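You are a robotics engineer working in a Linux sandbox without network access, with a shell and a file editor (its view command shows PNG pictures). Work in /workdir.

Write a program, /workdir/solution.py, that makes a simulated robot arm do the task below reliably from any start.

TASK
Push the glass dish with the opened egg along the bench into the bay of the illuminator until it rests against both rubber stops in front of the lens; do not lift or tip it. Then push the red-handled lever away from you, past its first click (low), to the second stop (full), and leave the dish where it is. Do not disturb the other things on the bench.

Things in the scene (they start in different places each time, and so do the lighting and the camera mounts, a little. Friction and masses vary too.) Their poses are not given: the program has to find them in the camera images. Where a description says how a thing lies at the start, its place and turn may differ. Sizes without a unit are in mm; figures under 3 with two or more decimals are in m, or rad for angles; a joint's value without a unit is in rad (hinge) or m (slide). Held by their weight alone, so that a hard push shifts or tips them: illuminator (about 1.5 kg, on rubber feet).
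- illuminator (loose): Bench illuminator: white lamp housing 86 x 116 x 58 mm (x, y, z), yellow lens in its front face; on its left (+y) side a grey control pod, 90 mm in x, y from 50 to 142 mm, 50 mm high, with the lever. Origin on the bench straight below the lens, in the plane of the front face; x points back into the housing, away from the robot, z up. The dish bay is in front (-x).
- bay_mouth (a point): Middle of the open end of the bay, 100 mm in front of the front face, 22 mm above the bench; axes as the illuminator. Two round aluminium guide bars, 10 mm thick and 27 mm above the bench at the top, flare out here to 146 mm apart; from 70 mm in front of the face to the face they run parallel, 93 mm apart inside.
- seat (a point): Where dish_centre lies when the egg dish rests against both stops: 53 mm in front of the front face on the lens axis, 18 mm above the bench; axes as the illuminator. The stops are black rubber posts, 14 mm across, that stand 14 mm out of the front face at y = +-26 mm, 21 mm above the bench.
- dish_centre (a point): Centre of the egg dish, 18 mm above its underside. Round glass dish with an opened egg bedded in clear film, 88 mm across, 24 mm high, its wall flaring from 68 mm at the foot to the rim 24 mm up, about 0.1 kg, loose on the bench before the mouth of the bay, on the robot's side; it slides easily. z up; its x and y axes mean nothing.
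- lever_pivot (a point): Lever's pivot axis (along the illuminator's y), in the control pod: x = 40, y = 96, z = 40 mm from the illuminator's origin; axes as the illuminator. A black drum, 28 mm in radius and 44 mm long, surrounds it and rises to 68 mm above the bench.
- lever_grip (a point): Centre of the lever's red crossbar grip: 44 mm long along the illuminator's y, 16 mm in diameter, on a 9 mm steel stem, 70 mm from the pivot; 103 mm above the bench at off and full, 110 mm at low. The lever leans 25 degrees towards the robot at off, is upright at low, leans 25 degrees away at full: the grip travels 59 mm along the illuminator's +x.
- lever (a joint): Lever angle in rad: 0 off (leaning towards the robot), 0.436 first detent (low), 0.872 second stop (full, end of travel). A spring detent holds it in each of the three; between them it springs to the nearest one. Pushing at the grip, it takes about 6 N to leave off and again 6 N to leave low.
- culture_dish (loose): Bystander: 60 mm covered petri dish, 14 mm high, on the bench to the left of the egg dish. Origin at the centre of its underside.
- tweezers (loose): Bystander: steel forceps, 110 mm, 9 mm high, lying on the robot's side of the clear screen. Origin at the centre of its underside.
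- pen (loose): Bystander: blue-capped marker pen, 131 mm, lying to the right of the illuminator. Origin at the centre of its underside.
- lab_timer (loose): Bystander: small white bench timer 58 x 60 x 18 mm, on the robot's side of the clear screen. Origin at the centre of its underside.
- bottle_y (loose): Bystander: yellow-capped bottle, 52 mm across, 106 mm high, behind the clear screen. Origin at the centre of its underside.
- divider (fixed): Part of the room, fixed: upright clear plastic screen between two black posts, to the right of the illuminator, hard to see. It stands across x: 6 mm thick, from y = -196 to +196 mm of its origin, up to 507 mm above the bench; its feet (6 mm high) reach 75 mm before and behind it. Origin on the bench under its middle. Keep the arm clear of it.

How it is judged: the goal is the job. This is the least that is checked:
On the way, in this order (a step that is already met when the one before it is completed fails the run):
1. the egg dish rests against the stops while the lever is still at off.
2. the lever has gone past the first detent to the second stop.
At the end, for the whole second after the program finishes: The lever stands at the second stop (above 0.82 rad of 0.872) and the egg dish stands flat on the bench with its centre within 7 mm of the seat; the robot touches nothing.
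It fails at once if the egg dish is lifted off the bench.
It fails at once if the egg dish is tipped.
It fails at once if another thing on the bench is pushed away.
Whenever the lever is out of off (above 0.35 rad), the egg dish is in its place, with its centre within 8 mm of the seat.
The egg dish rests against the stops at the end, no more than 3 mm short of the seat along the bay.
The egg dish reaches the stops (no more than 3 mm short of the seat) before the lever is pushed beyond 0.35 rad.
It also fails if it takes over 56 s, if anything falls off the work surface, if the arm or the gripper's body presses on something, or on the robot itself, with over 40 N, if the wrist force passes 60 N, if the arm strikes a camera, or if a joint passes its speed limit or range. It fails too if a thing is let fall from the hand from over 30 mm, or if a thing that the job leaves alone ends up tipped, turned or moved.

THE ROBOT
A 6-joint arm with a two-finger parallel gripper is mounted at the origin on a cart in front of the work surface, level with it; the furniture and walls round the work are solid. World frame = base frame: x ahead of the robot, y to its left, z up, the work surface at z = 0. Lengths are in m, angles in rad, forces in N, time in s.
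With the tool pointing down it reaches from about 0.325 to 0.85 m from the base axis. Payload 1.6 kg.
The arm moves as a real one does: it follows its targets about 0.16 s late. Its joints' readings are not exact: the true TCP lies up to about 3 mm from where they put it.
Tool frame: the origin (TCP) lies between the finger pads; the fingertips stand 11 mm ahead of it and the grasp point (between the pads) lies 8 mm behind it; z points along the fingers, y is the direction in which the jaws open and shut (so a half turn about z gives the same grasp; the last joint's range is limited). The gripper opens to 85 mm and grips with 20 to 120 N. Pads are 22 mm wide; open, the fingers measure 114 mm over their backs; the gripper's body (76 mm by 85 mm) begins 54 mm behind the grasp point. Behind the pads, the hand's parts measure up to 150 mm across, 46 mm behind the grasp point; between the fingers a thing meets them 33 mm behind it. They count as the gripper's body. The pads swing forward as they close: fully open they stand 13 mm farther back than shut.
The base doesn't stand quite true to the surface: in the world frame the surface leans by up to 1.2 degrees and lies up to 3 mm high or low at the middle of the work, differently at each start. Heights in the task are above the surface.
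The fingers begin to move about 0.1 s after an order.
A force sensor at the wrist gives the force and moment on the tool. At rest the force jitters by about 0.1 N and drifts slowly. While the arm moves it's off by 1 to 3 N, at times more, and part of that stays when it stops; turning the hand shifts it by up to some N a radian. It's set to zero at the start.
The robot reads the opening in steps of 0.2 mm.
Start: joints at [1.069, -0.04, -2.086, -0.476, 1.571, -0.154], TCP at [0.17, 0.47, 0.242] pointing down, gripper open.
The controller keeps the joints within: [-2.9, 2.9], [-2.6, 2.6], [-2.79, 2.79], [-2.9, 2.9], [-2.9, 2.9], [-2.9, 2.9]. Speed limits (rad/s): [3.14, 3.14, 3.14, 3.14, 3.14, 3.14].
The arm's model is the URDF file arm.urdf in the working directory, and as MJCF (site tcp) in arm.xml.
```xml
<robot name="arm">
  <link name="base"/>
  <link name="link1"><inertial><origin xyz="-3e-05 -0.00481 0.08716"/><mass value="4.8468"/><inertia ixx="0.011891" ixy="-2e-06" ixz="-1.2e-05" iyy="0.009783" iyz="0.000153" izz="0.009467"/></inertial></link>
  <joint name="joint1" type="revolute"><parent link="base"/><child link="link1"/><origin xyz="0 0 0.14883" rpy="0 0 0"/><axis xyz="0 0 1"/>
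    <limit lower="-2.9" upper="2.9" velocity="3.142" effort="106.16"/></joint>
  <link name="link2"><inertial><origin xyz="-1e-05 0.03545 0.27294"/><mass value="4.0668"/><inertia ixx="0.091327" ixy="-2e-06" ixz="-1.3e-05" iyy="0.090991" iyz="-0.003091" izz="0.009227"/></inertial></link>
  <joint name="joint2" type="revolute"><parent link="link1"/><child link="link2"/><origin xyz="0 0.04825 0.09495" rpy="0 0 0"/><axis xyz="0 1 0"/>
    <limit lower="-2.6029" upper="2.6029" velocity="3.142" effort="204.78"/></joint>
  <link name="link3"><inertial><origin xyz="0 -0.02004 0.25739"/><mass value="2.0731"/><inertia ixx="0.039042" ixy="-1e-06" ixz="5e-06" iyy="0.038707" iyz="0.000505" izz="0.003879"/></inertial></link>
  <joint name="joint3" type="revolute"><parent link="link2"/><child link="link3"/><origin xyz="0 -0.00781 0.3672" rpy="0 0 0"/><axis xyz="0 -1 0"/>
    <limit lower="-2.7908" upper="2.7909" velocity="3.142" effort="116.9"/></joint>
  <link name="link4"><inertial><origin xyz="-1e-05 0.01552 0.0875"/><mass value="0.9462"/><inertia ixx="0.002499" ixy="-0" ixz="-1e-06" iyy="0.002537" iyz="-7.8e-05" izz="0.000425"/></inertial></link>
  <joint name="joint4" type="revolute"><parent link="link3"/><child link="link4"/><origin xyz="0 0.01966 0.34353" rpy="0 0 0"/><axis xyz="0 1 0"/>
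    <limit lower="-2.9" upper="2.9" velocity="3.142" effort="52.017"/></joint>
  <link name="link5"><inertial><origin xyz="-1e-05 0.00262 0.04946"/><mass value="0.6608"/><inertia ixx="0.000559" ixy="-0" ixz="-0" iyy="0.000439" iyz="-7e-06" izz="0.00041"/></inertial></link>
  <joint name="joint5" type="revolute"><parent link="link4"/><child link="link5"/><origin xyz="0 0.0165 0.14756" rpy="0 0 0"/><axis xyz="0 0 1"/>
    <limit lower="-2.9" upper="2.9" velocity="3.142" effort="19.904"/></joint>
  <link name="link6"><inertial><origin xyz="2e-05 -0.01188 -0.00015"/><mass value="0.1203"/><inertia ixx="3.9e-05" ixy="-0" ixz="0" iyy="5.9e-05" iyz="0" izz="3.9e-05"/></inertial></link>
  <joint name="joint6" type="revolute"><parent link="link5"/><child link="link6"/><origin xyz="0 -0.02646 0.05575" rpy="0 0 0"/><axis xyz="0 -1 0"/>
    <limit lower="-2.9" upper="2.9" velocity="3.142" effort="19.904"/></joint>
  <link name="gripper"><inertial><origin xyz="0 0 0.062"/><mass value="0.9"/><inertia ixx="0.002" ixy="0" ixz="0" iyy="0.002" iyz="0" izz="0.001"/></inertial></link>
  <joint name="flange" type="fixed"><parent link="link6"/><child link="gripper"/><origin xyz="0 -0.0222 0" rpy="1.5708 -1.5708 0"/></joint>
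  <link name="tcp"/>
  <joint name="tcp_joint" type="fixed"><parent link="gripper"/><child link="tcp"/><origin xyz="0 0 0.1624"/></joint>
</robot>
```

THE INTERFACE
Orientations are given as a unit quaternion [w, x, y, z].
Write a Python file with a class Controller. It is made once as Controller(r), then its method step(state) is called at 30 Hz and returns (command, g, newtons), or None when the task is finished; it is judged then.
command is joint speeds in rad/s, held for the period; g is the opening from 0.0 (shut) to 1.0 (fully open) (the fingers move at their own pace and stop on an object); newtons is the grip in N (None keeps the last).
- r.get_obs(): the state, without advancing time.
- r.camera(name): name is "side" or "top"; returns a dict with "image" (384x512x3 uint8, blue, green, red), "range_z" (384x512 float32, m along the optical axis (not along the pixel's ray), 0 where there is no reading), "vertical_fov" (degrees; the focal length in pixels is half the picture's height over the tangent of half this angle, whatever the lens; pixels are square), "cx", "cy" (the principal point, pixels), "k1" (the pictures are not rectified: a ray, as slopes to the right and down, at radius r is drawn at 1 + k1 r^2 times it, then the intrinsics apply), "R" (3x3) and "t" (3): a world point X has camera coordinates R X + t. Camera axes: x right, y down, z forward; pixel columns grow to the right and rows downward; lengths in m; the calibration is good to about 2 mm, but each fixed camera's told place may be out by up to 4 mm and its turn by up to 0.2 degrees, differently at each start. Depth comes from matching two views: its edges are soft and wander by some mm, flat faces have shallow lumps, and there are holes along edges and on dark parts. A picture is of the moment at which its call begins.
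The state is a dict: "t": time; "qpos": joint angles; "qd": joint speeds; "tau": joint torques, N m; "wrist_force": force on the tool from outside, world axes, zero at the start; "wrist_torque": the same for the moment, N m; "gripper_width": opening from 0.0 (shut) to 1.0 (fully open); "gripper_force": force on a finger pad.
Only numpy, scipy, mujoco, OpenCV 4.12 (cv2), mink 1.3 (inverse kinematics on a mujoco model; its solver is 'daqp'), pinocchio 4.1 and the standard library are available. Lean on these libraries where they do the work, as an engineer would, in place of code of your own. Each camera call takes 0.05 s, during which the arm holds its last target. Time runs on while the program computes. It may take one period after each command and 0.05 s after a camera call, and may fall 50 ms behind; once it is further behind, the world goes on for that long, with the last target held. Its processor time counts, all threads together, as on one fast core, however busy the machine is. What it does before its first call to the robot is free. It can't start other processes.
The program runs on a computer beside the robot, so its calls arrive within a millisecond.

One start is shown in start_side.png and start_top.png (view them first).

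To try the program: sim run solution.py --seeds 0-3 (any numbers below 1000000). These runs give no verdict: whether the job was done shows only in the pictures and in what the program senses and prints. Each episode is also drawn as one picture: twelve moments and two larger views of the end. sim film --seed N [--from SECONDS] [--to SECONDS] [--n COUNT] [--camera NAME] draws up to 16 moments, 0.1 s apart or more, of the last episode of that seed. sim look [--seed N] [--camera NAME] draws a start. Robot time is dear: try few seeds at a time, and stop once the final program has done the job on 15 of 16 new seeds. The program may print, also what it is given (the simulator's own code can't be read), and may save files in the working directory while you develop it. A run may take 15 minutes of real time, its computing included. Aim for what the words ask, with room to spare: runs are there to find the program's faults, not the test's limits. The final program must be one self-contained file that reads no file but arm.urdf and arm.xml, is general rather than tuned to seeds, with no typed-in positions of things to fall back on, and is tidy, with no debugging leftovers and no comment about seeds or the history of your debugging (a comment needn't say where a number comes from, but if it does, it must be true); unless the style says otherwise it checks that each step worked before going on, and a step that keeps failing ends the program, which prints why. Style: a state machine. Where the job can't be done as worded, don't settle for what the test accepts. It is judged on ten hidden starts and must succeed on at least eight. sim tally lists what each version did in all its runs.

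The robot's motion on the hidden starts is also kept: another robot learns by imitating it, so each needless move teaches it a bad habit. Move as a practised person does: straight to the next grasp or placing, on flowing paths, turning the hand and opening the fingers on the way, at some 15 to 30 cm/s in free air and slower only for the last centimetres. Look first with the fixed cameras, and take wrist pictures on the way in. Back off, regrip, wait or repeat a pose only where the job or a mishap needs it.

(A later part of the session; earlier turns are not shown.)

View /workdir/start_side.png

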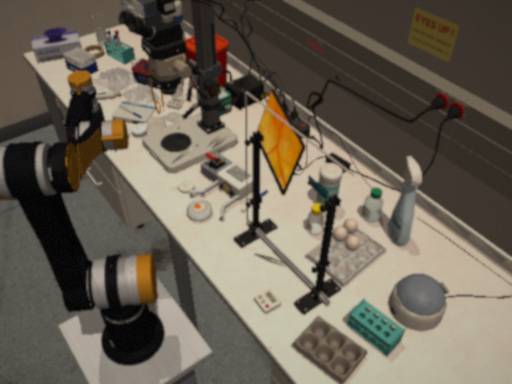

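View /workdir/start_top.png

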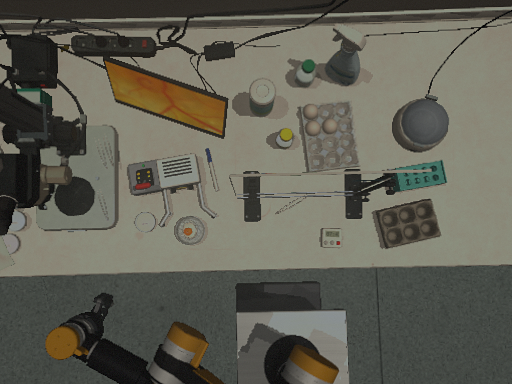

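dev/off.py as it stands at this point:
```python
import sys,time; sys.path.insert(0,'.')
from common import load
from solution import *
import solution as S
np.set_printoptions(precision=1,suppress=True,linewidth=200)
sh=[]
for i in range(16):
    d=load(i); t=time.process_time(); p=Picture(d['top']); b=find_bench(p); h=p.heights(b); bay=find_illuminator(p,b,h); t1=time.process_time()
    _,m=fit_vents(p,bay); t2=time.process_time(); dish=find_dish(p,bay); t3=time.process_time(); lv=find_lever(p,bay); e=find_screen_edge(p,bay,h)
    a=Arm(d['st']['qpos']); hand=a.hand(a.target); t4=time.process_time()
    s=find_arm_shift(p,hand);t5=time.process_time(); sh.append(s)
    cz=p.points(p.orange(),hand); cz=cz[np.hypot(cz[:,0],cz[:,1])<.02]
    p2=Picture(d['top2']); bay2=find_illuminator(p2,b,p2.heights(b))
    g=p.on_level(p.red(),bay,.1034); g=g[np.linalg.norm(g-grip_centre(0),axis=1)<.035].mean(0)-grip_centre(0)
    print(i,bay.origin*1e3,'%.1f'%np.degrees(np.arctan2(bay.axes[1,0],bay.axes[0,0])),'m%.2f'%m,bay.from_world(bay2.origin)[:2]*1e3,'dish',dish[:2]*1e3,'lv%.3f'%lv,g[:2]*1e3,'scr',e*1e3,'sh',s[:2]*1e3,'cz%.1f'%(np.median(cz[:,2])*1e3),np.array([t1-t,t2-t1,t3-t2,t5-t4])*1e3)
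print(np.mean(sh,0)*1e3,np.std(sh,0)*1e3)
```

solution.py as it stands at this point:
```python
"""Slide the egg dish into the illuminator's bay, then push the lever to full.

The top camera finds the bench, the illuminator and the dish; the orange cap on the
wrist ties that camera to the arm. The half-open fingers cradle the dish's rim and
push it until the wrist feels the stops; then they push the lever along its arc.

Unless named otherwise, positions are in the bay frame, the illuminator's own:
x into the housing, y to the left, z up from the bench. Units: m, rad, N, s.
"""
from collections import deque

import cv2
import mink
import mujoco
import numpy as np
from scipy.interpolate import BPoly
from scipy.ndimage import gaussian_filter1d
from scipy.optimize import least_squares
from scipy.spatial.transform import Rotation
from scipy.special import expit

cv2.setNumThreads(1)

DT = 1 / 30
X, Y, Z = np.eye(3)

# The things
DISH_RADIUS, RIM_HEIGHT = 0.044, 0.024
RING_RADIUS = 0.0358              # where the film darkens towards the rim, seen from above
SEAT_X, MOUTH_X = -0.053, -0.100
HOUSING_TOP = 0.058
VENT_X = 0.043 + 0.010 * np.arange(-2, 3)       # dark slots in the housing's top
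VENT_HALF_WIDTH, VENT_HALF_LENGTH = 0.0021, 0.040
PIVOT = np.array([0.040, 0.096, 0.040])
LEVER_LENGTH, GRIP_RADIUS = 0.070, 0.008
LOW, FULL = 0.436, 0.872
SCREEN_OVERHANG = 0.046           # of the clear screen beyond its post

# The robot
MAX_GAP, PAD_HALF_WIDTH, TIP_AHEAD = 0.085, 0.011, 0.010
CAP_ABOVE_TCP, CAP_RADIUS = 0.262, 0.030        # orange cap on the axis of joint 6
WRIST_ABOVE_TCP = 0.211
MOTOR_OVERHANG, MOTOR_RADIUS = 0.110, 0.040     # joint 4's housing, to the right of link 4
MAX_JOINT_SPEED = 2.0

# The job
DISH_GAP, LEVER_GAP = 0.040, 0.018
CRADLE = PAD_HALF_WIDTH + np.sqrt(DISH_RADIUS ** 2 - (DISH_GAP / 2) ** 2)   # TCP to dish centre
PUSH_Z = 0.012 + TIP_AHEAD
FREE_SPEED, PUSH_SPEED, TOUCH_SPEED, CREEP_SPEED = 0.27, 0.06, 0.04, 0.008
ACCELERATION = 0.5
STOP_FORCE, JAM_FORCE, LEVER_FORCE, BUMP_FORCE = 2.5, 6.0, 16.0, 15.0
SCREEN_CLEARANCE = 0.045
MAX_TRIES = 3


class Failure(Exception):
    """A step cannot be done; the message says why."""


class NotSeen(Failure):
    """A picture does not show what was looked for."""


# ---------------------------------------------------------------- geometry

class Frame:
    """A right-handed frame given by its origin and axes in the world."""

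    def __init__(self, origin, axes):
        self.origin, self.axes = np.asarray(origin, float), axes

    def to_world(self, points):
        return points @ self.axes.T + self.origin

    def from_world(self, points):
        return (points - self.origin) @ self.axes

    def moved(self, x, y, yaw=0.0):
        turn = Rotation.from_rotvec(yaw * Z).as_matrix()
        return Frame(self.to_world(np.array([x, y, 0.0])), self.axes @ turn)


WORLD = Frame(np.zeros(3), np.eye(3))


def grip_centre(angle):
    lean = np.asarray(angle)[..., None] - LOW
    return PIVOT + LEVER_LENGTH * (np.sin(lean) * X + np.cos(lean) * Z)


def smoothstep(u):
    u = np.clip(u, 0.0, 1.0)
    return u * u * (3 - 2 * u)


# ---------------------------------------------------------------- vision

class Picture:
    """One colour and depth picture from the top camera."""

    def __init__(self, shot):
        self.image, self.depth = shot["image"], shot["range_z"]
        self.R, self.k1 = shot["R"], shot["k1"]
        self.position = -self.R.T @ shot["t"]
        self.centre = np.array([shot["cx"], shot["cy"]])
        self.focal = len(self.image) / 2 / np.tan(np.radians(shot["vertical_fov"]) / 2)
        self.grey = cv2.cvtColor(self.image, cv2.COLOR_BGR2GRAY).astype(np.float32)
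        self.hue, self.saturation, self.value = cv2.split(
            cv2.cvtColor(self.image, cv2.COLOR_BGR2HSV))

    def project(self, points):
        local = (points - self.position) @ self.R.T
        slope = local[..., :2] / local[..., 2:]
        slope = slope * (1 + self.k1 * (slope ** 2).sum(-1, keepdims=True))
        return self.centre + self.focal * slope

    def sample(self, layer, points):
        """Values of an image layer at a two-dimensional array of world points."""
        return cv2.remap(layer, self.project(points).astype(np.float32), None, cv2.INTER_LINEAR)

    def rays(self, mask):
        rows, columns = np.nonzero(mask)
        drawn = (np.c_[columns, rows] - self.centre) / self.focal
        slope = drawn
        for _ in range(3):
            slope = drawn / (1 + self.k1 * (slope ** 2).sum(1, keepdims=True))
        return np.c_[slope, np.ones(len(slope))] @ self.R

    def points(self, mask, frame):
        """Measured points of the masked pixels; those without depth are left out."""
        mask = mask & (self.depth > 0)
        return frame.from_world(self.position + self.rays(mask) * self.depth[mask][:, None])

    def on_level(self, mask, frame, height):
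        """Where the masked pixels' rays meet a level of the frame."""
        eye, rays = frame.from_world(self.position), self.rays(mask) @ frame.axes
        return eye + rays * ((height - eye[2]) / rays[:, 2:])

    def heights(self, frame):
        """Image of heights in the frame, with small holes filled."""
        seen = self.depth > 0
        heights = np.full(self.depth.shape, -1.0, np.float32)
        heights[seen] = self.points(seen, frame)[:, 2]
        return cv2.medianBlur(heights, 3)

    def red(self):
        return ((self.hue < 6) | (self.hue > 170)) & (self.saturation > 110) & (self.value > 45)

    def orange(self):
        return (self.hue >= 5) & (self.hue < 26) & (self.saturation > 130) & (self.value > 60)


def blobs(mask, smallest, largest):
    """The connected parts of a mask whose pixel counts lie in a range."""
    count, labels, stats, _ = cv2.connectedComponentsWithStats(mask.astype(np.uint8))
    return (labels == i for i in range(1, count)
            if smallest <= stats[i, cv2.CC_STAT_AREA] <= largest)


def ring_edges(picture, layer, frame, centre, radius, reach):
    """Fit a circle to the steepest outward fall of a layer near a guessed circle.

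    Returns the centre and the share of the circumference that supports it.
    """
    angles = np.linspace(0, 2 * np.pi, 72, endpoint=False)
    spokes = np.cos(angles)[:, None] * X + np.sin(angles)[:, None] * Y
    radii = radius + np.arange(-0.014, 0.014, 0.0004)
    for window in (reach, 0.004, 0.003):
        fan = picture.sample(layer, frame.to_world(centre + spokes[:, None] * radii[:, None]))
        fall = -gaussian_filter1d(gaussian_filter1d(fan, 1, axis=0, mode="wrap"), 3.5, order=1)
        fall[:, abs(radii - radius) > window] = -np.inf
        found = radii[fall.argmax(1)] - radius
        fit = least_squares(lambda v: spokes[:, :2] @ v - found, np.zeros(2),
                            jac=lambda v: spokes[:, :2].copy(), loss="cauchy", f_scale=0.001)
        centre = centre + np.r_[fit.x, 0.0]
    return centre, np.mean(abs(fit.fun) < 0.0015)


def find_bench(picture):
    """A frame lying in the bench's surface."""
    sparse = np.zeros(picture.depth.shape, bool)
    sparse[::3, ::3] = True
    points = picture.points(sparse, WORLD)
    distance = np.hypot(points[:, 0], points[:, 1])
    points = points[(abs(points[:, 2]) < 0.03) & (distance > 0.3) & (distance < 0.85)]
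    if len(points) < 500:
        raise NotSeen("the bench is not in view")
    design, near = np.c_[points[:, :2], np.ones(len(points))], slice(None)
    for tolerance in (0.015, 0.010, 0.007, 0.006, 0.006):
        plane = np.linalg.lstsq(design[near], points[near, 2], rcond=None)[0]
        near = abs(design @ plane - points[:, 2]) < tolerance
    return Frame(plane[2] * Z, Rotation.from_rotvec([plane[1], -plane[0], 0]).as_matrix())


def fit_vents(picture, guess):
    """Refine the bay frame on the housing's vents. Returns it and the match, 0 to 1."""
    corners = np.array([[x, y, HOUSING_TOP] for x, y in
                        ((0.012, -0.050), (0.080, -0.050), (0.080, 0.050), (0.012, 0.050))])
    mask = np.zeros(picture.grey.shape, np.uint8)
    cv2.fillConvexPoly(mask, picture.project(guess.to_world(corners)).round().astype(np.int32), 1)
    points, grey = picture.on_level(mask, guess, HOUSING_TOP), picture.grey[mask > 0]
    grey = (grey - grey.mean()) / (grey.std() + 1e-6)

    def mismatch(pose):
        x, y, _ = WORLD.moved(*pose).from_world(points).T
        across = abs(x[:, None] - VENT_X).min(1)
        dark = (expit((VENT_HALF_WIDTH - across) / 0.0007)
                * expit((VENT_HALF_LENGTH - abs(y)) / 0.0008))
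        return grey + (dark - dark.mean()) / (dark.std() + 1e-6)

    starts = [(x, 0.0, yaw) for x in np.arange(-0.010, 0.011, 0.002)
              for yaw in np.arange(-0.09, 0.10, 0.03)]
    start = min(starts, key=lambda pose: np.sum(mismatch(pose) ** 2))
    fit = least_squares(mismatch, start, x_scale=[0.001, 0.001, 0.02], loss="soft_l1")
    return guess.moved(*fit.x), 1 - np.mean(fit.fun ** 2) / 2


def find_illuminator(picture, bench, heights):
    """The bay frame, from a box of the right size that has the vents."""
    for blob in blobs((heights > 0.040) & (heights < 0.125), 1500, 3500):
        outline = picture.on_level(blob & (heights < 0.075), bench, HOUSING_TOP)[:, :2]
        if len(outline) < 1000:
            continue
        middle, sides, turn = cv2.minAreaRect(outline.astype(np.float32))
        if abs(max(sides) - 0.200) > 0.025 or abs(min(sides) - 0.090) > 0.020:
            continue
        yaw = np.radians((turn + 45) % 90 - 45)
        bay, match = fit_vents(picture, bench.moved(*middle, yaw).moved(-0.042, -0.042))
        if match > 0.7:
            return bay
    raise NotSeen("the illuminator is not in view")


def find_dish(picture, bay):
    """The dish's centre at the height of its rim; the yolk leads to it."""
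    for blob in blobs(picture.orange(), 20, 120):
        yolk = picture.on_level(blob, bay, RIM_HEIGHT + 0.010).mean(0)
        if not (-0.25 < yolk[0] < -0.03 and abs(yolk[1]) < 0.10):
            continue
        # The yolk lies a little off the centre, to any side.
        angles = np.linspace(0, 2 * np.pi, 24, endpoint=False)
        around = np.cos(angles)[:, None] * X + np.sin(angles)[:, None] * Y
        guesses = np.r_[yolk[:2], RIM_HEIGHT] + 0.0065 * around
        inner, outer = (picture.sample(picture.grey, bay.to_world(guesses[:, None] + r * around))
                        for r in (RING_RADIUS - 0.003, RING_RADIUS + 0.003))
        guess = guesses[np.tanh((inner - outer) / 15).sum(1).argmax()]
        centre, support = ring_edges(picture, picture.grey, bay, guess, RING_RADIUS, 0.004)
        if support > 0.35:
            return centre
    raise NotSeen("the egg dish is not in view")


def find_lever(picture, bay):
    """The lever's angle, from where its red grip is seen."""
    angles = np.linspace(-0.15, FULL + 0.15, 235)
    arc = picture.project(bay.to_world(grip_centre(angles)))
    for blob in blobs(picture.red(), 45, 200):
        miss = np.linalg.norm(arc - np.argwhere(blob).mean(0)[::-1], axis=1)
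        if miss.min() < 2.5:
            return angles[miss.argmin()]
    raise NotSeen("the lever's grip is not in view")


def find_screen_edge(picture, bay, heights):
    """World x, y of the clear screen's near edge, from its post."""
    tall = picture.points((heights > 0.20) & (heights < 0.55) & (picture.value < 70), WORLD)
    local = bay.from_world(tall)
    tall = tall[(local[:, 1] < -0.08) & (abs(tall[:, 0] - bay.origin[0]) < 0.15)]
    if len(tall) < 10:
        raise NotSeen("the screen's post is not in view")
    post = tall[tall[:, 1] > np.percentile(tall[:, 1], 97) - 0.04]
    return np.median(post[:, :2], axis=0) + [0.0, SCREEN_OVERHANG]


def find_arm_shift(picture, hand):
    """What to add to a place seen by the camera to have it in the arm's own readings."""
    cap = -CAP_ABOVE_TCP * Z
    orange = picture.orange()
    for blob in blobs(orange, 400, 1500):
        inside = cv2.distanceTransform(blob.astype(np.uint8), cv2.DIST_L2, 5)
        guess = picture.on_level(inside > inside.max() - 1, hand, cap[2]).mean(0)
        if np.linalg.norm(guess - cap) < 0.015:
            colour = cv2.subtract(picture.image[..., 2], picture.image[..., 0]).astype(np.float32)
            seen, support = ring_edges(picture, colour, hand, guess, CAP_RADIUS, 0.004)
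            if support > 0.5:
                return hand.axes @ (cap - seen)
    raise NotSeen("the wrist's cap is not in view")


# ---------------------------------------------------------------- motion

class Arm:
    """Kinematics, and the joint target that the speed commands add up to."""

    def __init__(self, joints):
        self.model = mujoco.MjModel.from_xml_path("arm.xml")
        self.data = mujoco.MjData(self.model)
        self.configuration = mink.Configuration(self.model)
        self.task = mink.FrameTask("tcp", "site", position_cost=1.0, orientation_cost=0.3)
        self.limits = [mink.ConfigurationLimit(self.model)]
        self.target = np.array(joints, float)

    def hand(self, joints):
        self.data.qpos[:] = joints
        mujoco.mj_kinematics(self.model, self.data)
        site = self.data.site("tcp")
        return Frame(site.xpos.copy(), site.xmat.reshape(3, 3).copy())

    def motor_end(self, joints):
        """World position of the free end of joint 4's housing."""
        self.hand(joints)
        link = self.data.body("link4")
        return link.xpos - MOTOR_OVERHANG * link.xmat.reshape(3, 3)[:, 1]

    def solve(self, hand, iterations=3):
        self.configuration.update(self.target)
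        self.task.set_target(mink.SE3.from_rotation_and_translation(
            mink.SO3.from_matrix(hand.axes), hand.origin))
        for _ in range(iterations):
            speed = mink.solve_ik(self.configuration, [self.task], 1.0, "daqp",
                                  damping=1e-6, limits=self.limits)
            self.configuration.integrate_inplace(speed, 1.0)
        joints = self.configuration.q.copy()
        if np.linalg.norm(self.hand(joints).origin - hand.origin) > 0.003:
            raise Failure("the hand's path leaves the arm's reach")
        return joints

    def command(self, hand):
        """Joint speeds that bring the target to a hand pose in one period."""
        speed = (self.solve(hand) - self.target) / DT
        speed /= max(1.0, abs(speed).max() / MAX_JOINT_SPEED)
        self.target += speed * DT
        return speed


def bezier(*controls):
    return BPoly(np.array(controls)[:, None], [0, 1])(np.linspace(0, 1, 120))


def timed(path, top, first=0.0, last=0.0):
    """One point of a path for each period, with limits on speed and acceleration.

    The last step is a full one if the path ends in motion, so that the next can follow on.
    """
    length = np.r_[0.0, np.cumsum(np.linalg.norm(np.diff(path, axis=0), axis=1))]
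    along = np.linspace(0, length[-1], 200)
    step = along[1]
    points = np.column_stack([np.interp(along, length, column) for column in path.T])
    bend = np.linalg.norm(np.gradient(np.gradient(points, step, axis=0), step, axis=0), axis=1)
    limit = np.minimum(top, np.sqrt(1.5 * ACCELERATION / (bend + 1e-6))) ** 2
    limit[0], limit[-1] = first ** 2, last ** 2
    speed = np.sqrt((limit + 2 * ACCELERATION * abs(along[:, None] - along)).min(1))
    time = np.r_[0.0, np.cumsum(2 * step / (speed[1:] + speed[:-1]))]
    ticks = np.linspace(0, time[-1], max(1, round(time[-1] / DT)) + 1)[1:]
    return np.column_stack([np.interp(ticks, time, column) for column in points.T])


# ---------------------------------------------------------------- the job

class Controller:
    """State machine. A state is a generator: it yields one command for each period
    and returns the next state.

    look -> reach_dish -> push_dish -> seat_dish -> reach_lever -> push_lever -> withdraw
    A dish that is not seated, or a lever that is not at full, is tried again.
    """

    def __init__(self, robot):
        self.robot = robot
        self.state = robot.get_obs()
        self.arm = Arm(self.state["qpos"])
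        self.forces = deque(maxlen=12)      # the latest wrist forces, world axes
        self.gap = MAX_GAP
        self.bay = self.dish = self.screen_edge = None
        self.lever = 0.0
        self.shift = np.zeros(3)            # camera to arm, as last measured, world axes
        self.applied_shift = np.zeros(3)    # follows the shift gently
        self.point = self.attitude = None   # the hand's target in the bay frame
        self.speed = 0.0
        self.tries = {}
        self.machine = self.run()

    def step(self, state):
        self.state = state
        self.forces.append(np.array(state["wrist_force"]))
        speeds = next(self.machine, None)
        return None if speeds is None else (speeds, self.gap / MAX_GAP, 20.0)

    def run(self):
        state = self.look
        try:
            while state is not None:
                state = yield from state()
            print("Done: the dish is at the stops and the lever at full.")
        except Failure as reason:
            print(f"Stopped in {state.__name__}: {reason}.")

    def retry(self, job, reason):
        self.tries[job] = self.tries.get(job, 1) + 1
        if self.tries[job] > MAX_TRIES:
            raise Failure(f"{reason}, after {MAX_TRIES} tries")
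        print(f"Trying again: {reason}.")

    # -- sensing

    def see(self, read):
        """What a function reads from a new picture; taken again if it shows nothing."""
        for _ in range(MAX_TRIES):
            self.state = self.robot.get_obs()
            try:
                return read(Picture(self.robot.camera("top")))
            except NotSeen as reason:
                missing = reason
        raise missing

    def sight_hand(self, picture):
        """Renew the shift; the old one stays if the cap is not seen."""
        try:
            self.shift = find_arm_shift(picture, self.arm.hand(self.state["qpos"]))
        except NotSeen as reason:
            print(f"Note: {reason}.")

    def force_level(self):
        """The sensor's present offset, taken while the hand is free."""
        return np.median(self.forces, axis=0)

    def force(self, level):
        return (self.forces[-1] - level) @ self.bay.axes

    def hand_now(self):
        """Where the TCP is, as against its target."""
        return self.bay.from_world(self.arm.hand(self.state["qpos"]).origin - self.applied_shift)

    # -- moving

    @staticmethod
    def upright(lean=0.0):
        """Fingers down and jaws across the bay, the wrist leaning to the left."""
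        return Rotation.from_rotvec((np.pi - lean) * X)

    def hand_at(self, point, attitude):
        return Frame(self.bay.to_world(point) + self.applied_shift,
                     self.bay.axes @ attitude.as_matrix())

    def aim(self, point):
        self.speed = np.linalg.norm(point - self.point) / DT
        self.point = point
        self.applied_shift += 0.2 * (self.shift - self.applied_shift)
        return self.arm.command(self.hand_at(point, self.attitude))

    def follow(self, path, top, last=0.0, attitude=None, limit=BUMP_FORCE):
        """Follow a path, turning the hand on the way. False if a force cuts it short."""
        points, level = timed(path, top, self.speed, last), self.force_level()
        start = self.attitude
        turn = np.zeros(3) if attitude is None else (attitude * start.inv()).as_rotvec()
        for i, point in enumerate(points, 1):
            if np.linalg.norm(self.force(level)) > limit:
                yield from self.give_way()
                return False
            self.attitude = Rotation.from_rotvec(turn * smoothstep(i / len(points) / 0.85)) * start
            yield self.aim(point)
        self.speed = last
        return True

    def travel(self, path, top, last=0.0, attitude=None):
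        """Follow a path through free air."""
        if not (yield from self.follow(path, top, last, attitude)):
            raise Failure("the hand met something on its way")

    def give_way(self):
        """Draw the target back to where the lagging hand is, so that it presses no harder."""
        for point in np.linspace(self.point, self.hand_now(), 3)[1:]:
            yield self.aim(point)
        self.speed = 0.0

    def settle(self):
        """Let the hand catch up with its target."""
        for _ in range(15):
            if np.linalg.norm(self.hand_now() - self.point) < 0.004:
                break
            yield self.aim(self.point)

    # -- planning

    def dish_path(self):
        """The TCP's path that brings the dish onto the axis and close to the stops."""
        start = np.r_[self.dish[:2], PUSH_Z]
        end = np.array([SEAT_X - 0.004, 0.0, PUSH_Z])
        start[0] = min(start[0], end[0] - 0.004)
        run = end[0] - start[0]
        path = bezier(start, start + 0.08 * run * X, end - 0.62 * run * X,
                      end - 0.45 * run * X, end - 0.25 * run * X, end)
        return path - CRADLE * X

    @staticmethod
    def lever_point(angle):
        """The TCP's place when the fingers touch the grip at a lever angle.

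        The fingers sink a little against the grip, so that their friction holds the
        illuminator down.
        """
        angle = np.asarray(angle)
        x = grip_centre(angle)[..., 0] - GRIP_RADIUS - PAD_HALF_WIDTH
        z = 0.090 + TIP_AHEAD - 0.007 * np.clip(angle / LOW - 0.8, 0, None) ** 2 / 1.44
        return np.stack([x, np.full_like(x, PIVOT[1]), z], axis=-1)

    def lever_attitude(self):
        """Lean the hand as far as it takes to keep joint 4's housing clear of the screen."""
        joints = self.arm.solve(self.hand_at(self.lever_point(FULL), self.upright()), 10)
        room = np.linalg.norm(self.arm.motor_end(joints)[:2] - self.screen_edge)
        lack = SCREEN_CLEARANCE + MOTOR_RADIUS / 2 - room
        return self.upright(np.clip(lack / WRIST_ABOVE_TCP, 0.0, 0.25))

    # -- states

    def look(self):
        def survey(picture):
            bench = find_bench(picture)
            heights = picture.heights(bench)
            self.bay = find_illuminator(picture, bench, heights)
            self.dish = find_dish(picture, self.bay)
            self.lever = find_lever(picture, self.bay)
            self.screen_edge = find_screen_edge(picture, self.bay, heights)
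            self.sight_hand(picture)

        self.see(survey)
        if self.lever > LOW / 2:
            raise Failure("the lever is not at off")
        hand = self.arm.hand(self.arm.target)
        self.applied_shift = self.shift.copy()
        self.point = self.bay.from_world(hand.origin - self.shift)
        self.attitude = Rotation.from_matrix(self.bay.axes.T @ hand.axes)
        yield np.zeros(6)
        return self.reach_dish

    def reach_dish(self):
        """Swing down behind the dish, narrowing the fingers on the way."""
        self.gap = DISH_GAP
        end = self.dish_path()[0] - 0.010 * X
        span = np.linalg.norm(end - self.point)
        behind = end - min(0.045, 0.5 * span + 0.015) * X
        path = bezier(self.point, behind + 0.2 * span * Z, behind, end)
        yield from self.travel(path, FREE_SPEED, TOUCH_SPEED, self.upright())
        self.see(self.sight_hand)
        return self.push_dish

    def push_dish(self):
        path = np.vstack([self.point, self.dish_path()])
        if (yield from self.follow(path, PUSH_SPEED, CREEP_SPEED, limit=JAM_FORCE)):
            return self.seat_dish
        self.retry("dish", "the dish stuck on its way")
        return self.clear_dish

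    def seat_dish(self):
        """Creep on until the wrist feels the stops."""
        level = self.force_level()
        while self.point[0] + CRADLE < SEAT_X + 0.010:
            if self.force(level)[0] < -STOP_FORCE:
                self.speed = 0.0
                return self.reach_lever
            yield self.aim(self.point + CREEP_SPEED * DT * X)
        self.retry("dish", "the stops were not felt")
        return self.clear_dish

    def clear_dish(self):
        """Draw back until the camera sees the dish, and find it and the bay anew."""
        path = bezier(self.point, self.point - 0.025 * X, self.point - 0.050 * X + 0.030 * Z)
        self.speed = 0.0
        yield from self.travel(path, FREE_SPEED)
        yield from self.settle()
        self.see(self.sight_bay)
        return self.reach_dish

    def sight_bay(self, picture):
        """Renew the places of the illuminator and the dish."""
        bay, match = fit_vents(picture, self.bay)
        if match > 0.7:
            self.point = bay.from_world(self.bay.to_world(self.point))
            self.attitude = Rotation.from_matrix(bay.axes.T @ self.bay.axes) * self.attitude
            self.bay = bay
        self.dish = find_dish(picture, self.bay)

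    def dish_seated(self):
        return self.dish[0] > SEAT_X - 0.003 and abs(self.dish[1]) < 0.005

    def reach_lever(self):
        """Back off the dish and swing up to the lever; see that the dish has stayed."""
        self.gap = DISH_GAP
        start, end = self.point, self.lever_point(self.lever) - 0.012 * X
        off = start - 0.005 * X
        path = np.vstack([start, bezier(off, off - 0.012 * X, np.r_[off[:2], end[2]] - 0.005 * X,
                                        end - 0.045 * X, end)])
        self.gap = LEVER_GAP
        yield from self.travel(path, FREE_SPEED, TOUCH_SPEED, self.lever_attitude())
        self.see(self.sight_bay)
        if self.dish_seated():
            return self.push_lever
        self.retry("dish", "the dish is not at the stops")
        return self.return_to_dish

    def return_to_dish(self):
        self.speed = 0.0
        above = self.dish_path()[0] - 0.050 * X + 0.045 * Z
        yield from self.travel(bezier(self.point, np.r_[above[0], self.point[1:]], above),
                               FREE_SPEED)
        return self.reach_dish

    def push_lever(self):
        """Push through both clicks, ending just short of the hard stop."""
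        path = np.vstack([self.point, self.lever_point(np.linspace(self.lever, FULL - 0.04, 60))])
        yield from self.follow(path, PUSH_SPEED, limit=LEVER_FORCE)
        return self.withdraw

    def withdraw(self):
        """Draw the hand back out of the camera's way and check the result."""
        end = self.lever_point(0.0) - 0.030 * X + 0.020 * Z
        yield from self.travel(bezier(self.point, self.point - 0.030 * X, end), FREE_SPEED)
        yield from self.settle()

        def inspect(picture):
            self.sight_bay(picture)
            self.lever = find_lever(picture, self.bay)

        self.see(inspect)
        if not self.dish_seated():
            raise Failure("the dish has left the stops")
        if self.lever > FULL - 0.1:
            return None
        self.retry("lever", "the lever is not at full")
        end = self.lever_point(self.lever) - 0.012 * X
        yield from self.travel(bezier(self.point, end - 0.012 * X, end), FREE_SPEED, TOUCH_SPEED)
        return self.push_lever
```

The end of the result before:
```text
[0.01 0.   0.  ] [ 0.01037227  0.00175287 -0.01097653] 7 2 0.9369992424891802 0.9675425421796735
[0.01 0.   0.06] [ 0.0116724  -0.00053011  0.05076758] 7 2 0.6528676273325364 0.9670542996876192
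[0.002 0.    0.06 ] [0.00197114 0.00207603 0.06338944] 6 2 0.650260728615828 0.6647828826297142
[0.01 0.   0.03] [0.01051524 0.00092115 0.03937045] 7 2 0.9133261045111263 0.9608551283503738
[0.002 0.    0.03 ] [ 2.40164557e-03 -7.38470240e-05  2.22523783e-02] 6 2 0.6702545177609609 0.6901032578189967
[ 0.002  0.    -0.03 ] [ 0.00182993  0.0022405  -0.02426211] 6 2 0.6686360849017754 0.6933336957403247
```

```bash
cd /workdir; sed -i 's/VENT_X = 0.043 +/VENT_X = 0.053 +/; s/match > 0.7/match > 0.8/' solution.py; OMP_NUM_THREADS=1 python3 dev/off.py
```

```text
0 [525.1 294.4   3.7] -9.1 m0.97 [0. 0.] dish [-116.4   12.3] lv0.010 [ 0.8 -0.1] scr [483.3 147.3] sh [-5.6 -0.2] cz-262.0 [74.4 17.5  8.7 10.2]
1 [483.7 291.9  -4.6] 3.5 m0.97 [-0. -0.] dish [-127.2   -2.6] lv0.020 [1.2 0.3] scr [481.  154.6] sh [-0.3 -2.3] cz-259.3 [45.9 11.6  6.2  7.4]
2 [531.6 283.4   4.3] 2.0 m0.97 [0. 0.] dish [-120.3    6.3] lv0.020 [1.2 0.1] scr [488.3 146.5] sh [-4.6 -0.3] cz-263.4 [42.5 10.6  5.5  6.8]
3 [538.4 267.   -1.4] 7.1 m0.96 [-0.  0.] dish [-130.3   -2.8] lv0.020 [ 1.6 -0.5] scr [478.9 150. ] sh [-1.6  3.9] cz-261.4 [42.3 10.5  5.1  6.6]
4 [490.7 284.7   0.8] 12.2 m0.97 [-0. -0.] dish [-118.4   -0.4] lv0.015 [ 1.1 -0.3] scr [479.9 158.9] sh [-0.8  0.3] cz-261.4 [43.2 10.7  5.6  6.8]
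5 [496.  281.8   1.3] -8.1 m0.98 [-0.  0.] dish [-127.1   -6.1] lv0.020 [ 1.3 -0.2] scr [484.2 146.7] sh [-3.   2.1] cz-260.6 [41.5 10.9  5.3  6.8]
6 [460.3 294.9  -0.1] -4.7 m0.98 [-0. -0.] dish [-113.4   -9.8] lv0.015 [1.  0.7] scr [489.3 150. ] sh [-1.5  3. ] cz-259.0 [43.   9.8  5.8  5.8]
7 [560.2 271.4   8.7] -1.5 m0.97 [-0.  0.] dish [-118.5   -9.8] lv0.025 [ 1.8 -0. ] scr [470.7 146.7] sh [-1.7  2.3] cz-263.7 [74.3 22.9  8.8 13.9]
8 [496.7 307.2   0.5] 13.8 m0.97 [ 0.  -0.1] dish [-114.4   -3.4] lv0.020 [1.4 0.1] scr [476.4 152.9] sh [-1.6  1.9] cz-263.6 [82.5 24.8 11.3 11.2]
9 [502.  295.2  -3.2] -18.7 m0.97 [ 0. -0.] dish [-126.4   10.9] lv0.020 [1.3 0. ] scr [490.4 155. ] sh [-8.  -0.5] cz-260.6 [86.8 18.3 10.1 16. ]
10 [582.8 270.8  -0.2] -2.3 m0.97 [-0. -0.] dish [-122.6  -10.6] lv0.020 [ 1.5 -0.2] scr [487.2 149.1] sh [-3.   0.7] cz-262.6 [74.  21.6 11.   9. ]
11 [496.4 275.9  -7. ] 14.0 m0.97 [ 0. -0.] dish [-128.5   12.8] lv0.020 [1.2 0.1] scr [465.7 155.1] sh [2.3 2.4] cz-260.0 [70.1 23.2 11.8  9.2]
12 [548.9 320.2  -8. ] -1.9 m0.98 [-0. -0.] dish [-126.3   -9.3] lv0.010 [0.8 0.1] scr [479.6 161.4] sh [-2.6 -0.8] cz-256.3 [77.1 15.7  9.3 11.9]
13 [554.8 283.5   3.6] -9.4 m0.97 [-0.  0.] dish [-113.    11.1] lv0.020 [ 1.4 -0. ] scr [478.9 150.8] sh [-3.5  0.4] cz-262.8 [70.1 20.6 12.  10.1]
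14 [533.7 283.3  -4.1] 2.0 m0.97 [0. 0.] dish [-126.9  -10.8] lv0.015 [1.  0.2] scr [469.4 158.5] sh [ 0.9 -2.6] cz-260.5 [72.2 18.9  9.  10.1]
15 [534.3 298.3  -2.4] -9.6 m0.98 [-0.  0.] dish [-126.8   12.5] lv0.020 [ 1.4 -0. ] scr [479.8 147.9] sh [-1.1 -0.6] cz-261.1 [102.3  26.5  10.4   9.9]
[-2.2  0.6  0. ] [2.4 1.8 0. ]
```

```bash
cd /workdir; cat > dev/wrap.py <<'E'

import pickle as _p, time as _t
_Base=Controller
class _R:
    def __init__(s,r): s.r=r; s.pics=[]
    def get_obs(s): return s.r.get_obs()
    def camera(s,n):
        o=s.r.get_obs(); c=s.r.camera(n); s.pics.append((o,c)); return c
class Controller(_Base):
    def __init__(s,r):
        super().__init__(_R(r)); s.log=[]; s.bay0=None
    def step(s,st):
        out=super().step(st)
        fr=s.machine.gi_frame; name=fr.f_locals['state'].__name__ if fr else 'end'
        if s.bay is not None:
            s.bay0=s.bay0 or s.bay
            s.log.append(dict(t=st['t'],name=name,q=st['qpos'],qt=s.arm.target.copy(),F=np.array(st['wrist_force'])@s.bay.axes,p=s.point.copy(),h=s.hand_now(),w=st['gripper_width'],shift=s.shift.copy(),dish=s.dish.copy(),lever=s.lever,bay=(s.bay.origin,s.bay.axes),v=None if out is None else out[0],me=s.arm.motor_end(st['qpos']).copy(),edge=s.screen_edge))
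        if out is None:
            f='data/r_%d.pkl'%_t.time_ns(); _p.dump((s.log,s.robot.pics),open(f,'wb')); print(f)
        return out
E
cat > dev/run.sh <<'E'
cat solution.py dev/wrap.py > dev/dbg.py; sim run dev/dbg.py --seeds $1 $2 | tee /tmp/o.txt | grep -v data/r_
python3 - <<'P'
import re,os
for b in open('/tmp/o.txt').read().split('seed ')[1:]:
    m=re.search(r'data/r_\d+.pkl',b); s=re.match(r'(\d+):',b)
    if m and s: os.rename(m[0],f'data/run{s[1]}.pkl')
P
E
cat > dev/tr.py <<'E'
import pickle,sys,numpy as np
np.set_printoptions(precision=1,suppress=True,linewidth=200,floatmode='fixed')
log,pics=pickle.load(open(f'data/run{sys.argv[1]}.pkl','rb')); k=int(sys.argv[2])
for i,l in enumerate(log):
    if i%k==0 or l['name']=='seat_dish': print('%.2f %-12s'%(l['t'],l['name']),l['p']*1e3,l['h']*1e3,'F',l['F'],'w%.0f'%(l['w']*85),'sh',l['shift'][:2]*1e3,'d',l['dish'][:2]*1e3,'%.2f'%l['lever'],'v%.2f'%(0 if l['v'] is None else abs(l['v']).max()))
E
bash dev/run.sh 0 --film; python3 dev/tr.py 0 2; ls pics
```

```text
seed 0: ran (5.57 s)
  peaks (forces smoothed over 0.04 s; joint_speed as a share of its limit): {'wrist_N': 14.97, 'joint_speed': 0.33}
  printed:
    Stopped in reach_lever: the hand met something on its way.
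seed 0 drawn, picture: /workdir/pics/film_17_0.png
1 run
0.00 look         [-373.4  120.8  236.0] [-373.4  120.8  236.0] F [0.0 0.0 0.0] w85 sh [-5.6 -0.2] d [-116.4   12.3] 0.01 v0.00
0.12 reach_dish   [-372.6  120.2  235.2] [-373.4  120.8  236.1] F [ 0.1  0.0 -0.0] w85 sh [-5.6 -0.2] d [-116.4   12.3] 0.01 v0.18
0.18 reach_dish   [-370.6  118.8  233.2] [-373.4  120.8  236.1] F [0.0 0.2 0.1] w85 sh [-5.6 -0.2] d [-116.4   12.3] 0.01 v0.37
0.25 reach_dish   [-367.1  116.3  229.6] [-373.4  121.3  236.5] F [-0.2  0.4  0.1] w77 sh [-5.6 -0.2] d [-116.4   12.3] 0.01 v0.54
0.32 reach_dish   [-362.1  112.8  224.7] [-371.7  120.8  235.7] F [-0.5  0.5  1.4] w68 sh [-5.6 -0.2] d [-116.4   12.3] 0.01 v0.69
0.38 reach_dish   [-355.9  108.3  218.2] [-368.9  118.8  233.0] F [-1.6  0.4  1.5] w59 sh [-5.6 -0.2] d [-116.4   12.3] 0.01 v0.80
0.45 reach_dish   [-348.2  102.8  210.2] [-364.9  116.0  229.4] F [0.5 0.6 1.3] w49 sh [-5.6 -0.2] d [-116.4   12.3] 0.01 v0.89
0.52 reach_dish   [-339.2   96.4  200.7] [-359.4  112.4  224.6] F [ 0.2  0.7 -0.4] w40 sh [-5.6 -0.2] d [-116.4   12.3] 0.01 v0.95
0.58 reach_dish   [-329.0   89.1  189.6] [-352.7  107.8  217.9] F [-2.2 -0.0 -0.8] w40 sh [-5.6 -0.2] d [-116.4   12.3] 0.01 v0.99
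0.65 reach_dish   [-318.1   81.4  177.5] [-344.6  102.2  209.5] F [-0.1  2.0  0.6] w40 sh [-5.6 -0.2] d [-116.4   12.3] 0.01 v1.03
0.72 reach_dish   [-307.3   73.7  165.2] [-335.2   95.8  199.5] F [-0.2 -1.7  0.3] w40 sh [-5.6 -0.2] d [-116.4   12.3] 0.01 v1.06
0.78 reach_dish   [-296.6   66.2  152.7] [-325.0   88.7  188.3] F [-0.4 -0.8  0.7] w40 sh [-5.6 -0.2] d [-116.4   12.3] 0.01 v1.07
0.85 reach_dish   [-286.1   58.9  139.9] [-314.4   81.4  176.4] F [ 2.8 -2.6  0.5] w40 sh [-5.6 -0.2] d [-116.4   12.3] 0.01 v1.05
0.92 reach_dish   [-275.7   51.7  127.0] [-303.7   74.0  164.1] F [ 2.0 -2.1 -2.2] w40 sh [-5.6 -0.2] d [-116.4   12.3] 0.01 v1.01
0.98 reach_dish   [-265.5   44.8  113.8] [-293.0   66.7  151.5] F [ 1.5 -2.7 -1.7] w40 sh [-5.6 -0.2] d [-116.4   12.3] 0.01 v0.94
1.05 reach_dish   [-255.4   38.2  100.3] [-282.4   59.5  138.7] F [ 3.0 -1.1  0.8] w40 sh [-5.6 -0.2] d [-116.4   12.3] 0.01 v0.89
1.12 reach_dish   [-245.4   31.9   86.7] [-272.0   52.6  125.7] F [ 2.0 -0.9  0.2] w40 sh [-5.6 -0.2] d [-116.4   12.3] 0.01 v0.90
1.18 reach_dish   [-235.4   26.1   72.7] [-261.7   45.8  112.4] F [ 4.3 -2.9  0.3] w40 sh [-5.6 -0.2] d [-116.4   12.3] 0.01 v0.90
1.25 reach_dish   [-225.4   21.0   58.8] [-251.5   39.4   98.9] F [ 3.0 -2.4  0.3] w40 sh [-5.6 -0.2] d [-116.4   12.3] 0.01 v0.86
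1.32 reach_dish   [-216.0   17.0   46.4] [-241.4   33.3   85.2] F [ 1.6 -3.2 -0.8] w40 sh [-5.6 -0.2] d [-116.4   12.3] 0.01 v0.74
1.38 reach_dish   [-207.0   14.4   36.1] [-231.3   27.7   71.4] F [ 4.5 -0.7  0.2] w40 sh [-5.6 -0.2] d [-116.4   12.3] 0.01 v0.63
1.45 reach_dish   [-198.3   13.0   28.6] [-221.2   22.5   58.5] F [ 4.2 -5.1 -0.4] w40 sh [-5.6 -0.2] d [-116.4   12.3] 0.01 v0.46
1.52 reach_dish   [-190.0   12.4   24.3] [-212.2   17.7   46.5] F [ 4.3 -2.1 -1.1] w40 sh [-5.6 -0.2] d [-116.4   12.3] 0.01 v0.28
1.58 reach_dish   [-183.1   12.3   22.5] [-203.5   14.6   37.2] F [ 3.7 -2.8 -0.0] w40 sh [-5.6 -0.2] d [-116.4   12.3] 0.01 v0.18
1.65 reach_dish   [-178.2   12.3   22.0] [-195.1   13.1   30.8] F [ 4.4 -2.7  0.6] w40 sh [-5.6 -0.2] d [-116.4   12.3] 0.01 v0.12
1.72 push_dish    [-174.9   12.3   22.0] [-187.8   12.1   27.0] F [ 4.5 -2.3 -0.6] w40 sh [-4.5  1.1] d [-116.4   12.3] 0.01 v0.12
1.83 push_dish    [-170.9   12.3   22.0] [-179.3   11.6   24.2] F [ 4.2 -3.4 -0.2] w40 sh [-4.5  1.1] d [-116.4   12.3] 0.01 v0.13
1.90 push_dish    [-166.9   12.3   22.0] [-176.1   11.8   23.9] F [ 4.4 -3.6  0.0] w40 sh [-4.5  1.1] d [-116.4   12.3] 0.01 v0.13
1.97 push_dish    [-163.0   11.2   22.0] [-173.1   12.4   23.6] F [ 4.7 -3.8 -0.2] w40 sh [-4.5  1.1] d [-116.4   12.3] 0.01 v0.11
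2.03 push_dish    [-159.3    9.6   22.0] [-170.3   13.3   23.3] F [ 4.7 -2.7 -0.1] w40 sh [-4.5  1.1] d [-116.4   12.3] 0.01 v0.11
2.10 push_dish    [-155.7    8.0   22.0] [-166.3   12.7   23.1] F [ 3.6 -3.3  0.4] w40 sh [-4.5  1.1] d [-116.4   12.3] 0.01 v0.11
2.17 push_dish    [-152.0    6.4   22.0] [-162.4   11.4   22.9] F [ 3.1 -3.2 -0.4] w40 sh [-4.5  1.1] d [-116.4   12.3] 0.01 v0.11
2.23 push_dish    [-148.2    4.9   22.0] [-158.4    9.9   22.8] F [ 3.1 -2.8  0.5] w40 sh [-4.5  1.1] d [-116.4   12.3] 0.01 v0.11
2.30 push_dish    [-144.4    3.6   22.0] [-154.5    8.2   22.7] F [ 3.1 -2.3  1.0] w40 sh [-4.5  1.1] d [-116.4   12.3] 0.01 v0.11
2.37 push_dish    [-140.5    2.5   22.0] [-150.6    6.6   22.7] F [ 2.9 -3.3 -0.1] w40 sh [-4.5  1.1] d [-116.4   12.3] 0.01 v0.10
2.43 push_dish    [-136.6    1.6   22.0] [-146.7    5.1   22.6] F [ 3.6 -3.1 -0.2] w40 sh [-4.5  1.1] d [-116.4   12.3] 0.01 v0.10
2.50 push_dish    [-132.6    0.9   22.0] [-142.8    3.8   22.6] F [ 3.1 -3.6  0.1] w40 sh [-4.5  1.1] d [-116.4   12.3] 0.01 v0.10
2.57 push_dish    [-128.6    0.5   22.0] [-138.9    2.7   22.5] F [ 3.6 -3.6  0.9] w40 sh [-4.5  1.1] d [-116.4   12.3] 0.01 v0.11
2.63 push_dish    [-124.6    0.2   22.0] [-134.9    1.8   22.5] F [ 3.4 -3.5  0.4] w40 sh [-4.5  1.1] d [-116.4   12.3] 0.01 v0.12
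2.70 push_dish    [-120.6    0.1   22.0] [-130.9    1.2   22.5] F [ 3.2 -2.9 -0.2] w40 sh [-4.5  1.1] d [-116.4   12.3] 0.01 v0.13
2.77 push_dish    [-116.6    0.0   22.0] [-126.9    0.7   22.5] F [ 4.0 -2.2 -0.4] w40 sh [-4.5  1.1] d [-116.4   12.3] 0.01 v0.13
2.83 push_dish    [-112.5    0.0   22.0] [-122.9    0.4   22.5] F [ 3.5 -2.9  0.6] w40 sh [-4.5  1.1] d [-116.4   12.3] 0.01 v0.13
2.90 push_dish    [-108.9    0.0   22.0] [-118.8    0.3   22.5] F [ 3.9 -3.9  0.8] w40 sh [-4.5  1.1] d [-116.4   12.3] 0.01 v0.11
2.97 push_dish    [-107.2    0.0   22.0] [-114.8    0.2   22.5] F [ 3.8 -3.0  1.1] w40 sh [-4.5  1.1] d [-116.4   12.3] 0.01 v0.04
3.00 seat_dish    [-106.9    0.0   22.0] [-112.9    0.2   22.5] F [ 3.3 -4.6  0.7] w40 sh [-4.5  1.1] d [-116.4   12.3] 0.01 v0.02
3.03 seat_dish    [-106.7    0.0   22.0] [-111.2    0.2   22.5] F [ 4.2 -3.9  1.1] w40 sh [-4.5  1.1] d [-116.4   12.3] 0.01 v0.02
3.07 seat_dish    [-106.4    0.0   22.0] [-109.7    0.1   22.5] F [ 4.0 -3.0  0.4] w40 sh [-4.5  1.1] d [-116.4   12.3] 0.01 v0.02
3.10 seat_dish    [-106.1    0.0   22.0] [-108.6    0.1   22.5] F [ 4.2 -2.7  0.5] w40 sh [-4.5  1.1] d [-116.4   12.3] 0.01 v0.02
3.13 seat_dish    [-105.9    0.0   22.0] [-107.8    0.1   22.5] F [ 3.6 -3.4  0.1] w40 sh [-4.5  1.1] d [-116.4   12.3] 0.01 v0.02
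3.17 seat_dish    [-105.6    0.0   22.0] [-107.1    0.1   22.5] F [ 3.4 -3.6 -0.1] w40 sh [-4.5  1.1] d [-116.4   12.3] 0.01 v0.02
3.20 seat_dish    [-105.3    0.0   22.0] [-106.6    0.1   22.5] F [ 3.5 -3.9  0.4] w40 sh [-4.5  1.1] d [-116.4   12.3] 0.01 v0.02
3.23 seat_dish    [-105.1    0.0   22.0] [-106.2    0.1   22.5] F [ 3.7 -3.8  0.1] w40 sh [-4.5  1.1] d [-116.4   12.3] 0.01 v0.02
3.27 seat_dish    [-104.8    0.0   22.0] [-105.9    0.1   22.5] F [ 3.7 -3.5  0.8] w40 sh [-4.5  1.1] d [-116.4   12.3] 0.01 v0.02
3.30 seat_dish    [-104.5    0.0   22.0] [-105.5    0.1   22.5] F [ 3.5 -3.6  0.4] w40 sh [-4.5  1.1] d [-116.4   12.3] 0.01 v0.02
3.33 seat_dish    [-104.3    0.0   22.0] [-105.2    0.1   22.5] F [ 3.5 -3.6  0.3] w40 sh [-4.5  1.1] d [-116.4   12.3] 0.01 v0.02
3.37 seat_dish    [-104.0    0.0   22.0] [-104.9    0.1   22.5] F [ 3.3 -4.0  0.5] w40 sh [-4.5  1.1] d [-116.4   12.3] 0.01 v0.02
3.40 seat_dish    [-103.7    0.0   22.0] [-104.7    0.1   22.5] F [ 3.2 -3.7  0.7] w40 sh [-4.5  1.1] d [-116.4   12.3] 0.01 v0.02
3.43 seat_dish    [-103.5    0.0   22.0] [-104.4    0.1   22.5] F [ 3.3 -3.5  0.7] w40 sh [-4.5  1.1] d [-116.4   12.3] 0.01 v0.02
3.47 seat_dish    [-103.2    0.0   22.0] [-104.1    0.1   22.5] F [ 3.1 -3.4  0.4] w40 sh [-4.5  1.1] d [-116.4   12.3] 0.01 v0.02
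3.50 seat_dish    [-102.9    0.0   22.0] [-103.8    0.1   22.5] F [ 3.4 -3.2  0.3] w40 sh [-4.5  1.1] d [-116.4   12.3] 0.01 v0.02
3.53 seat_dish    [-102.7    0.0   22.0] [-103.5    0.1   22.5] F [ 3.4 -3.2  0.2] w40 sh [-4.5  1.1] d [-116.4   12.3] 0.01 v0.02
3.57 seat_dish    [-102.4    0.0   22.0] [-103.3    0.1   22.5] F [ 3.2 -3.7  0.5] w40 sh [-4.5  1.1] d [-116.4   12.3] 0.01 v0.02
3.60 seat_dish    [-102.1    0.0   22.0] [-103.0    0.1   22.5] F [ 2.9 -3.3  0.1] w40 sh [-4.5  1.1] d [-116.4   12.3] 0.01 v0.02
3.63 seat_dish    [-101.9    0.0   22.0] [-102.7    0.1   22.5] F [ 2.9 -3.6 -0.2] w40 sh [-4.5  1.1] d [-116.4   12.3] 0.01 v0.02
3.67 seat_dish    [-101.6    0.0   22.0] [-102.5    0.1   22.5] F [ 3.2 -3.5  0.2] w40 sh [-4.5  1.1] d [-116.4   12.3] 0.01 v0.02
3.70 seat_dish    [-101.3    0.0   22.0] [-102.2    0.1   22.5] F [ 3.2 -3.5  0.4] w40 sh [-4.5  1.1] d [-116.4   12.3] 0.01 v0.02
3.73 seat_dish    [-101.1    0.0   22.0] [-101.9    0.1   22.5] F [ 3.3 -3.4  0.2] w40 sh [-4.5  1.1] d [-116.4   12.3] 0.01 v0.02
3.77 seat_dish    [-100.8    0.0   22.0] [-101.6    0.1   22.5] F [ 3.3 -3.5  0.4] w40 sh [-4.5  1.1] d [-116.4   12.3] 0.01 v0.02
3.80 seat_dish    [-100.5    0.0   22.0] [-101.4    0.1   22.5] F [ 3.4 -3.6  0.4] w40 sh [-4.5  1.1] d [-116.4   12.3] 0.01 v0.02
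3.83 seat_dish    [-100.3    0.0   22.0] [-101.1    0.1   22.5] F [ 3.5 -3.6  0.5] w40 sh [-4.5  1.1] d [-116.4   12.3] 0.01 v0.02
3.87 seat_dish    [-100.0    0.0   22.0] [-100.8    0.1   22.5] F [ 3.5 -3.5  0.2] w40 sh [-4.5  1.1] d [-116.4   12.3] 0.01 v0.02
3.90 seat_dish    [-99.7   0.0  22.0] [-100.6    0.1   22.5] F [ 3.3 -3.8  0.1] w40 sh [-4.5  1.1] d [-116.4   12.3] 0.01 v0.02
3.93 seat_dish    [-99.5   0.0  22.0] [-100.3    0.1   22.5] F [ 2.6 -3.4  0.2] w40 sh [-4.5  1.1] d [-116.4   12.3] 0.01 v0.02
3.97 seat_dish    [-99.2   0.0  22.0] [-100.1    0.1   22.5] F [ 2.3 -3.5  0.7] w40 sh [-4.5  1.1] d [-116.4   12.3] 0.01 v0.02
4.00 seat_dish    [-98.9   0.0  22.0] [-99.9   0.1  22.5] F [ 1.5 -3.3  1.1] w40 sh [-4.5  1.1] d [-116.4   12.3] 0.01 v0.02
4.03 reach_lever  [-99.4   0.0  22.0] [-99.7   0.1  22.4] F [ 1.0 -3.4  1.8] w40 sh [-4.5  1.1] d [-116.4   12.3] 0.01 v0.03
4.10 reach_lever  [-101.4    0.0   22.0] [-99.3   0.2  22.4] F [ 0.1 -3.8  2.3] w40 sh [-4.5  1.1] d [-116.4   12.3] 0.01 v0.07
4.17 reach_lever  [-105.0    0.0   22.3] [-99.3   0.2  22.4] F [-3.4 -4.1  6.8] w37 sh [-4.5  1.1] d [-116.4   12.3] 0.01 v0.10
4.23 reach_lever  [-99.7   0.4  22.2] [-100.4    0.6   22.1] F [-7.2 -6.0  9.0] w27 sh [-4.5  1.1] d [-116.4   12.3] 0.01 v0.19
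a.png
all_side.png
all_top.png
film_17_0.png
h.png
h2.png
map.png
```

View /workdir/pics/film_17_0.png

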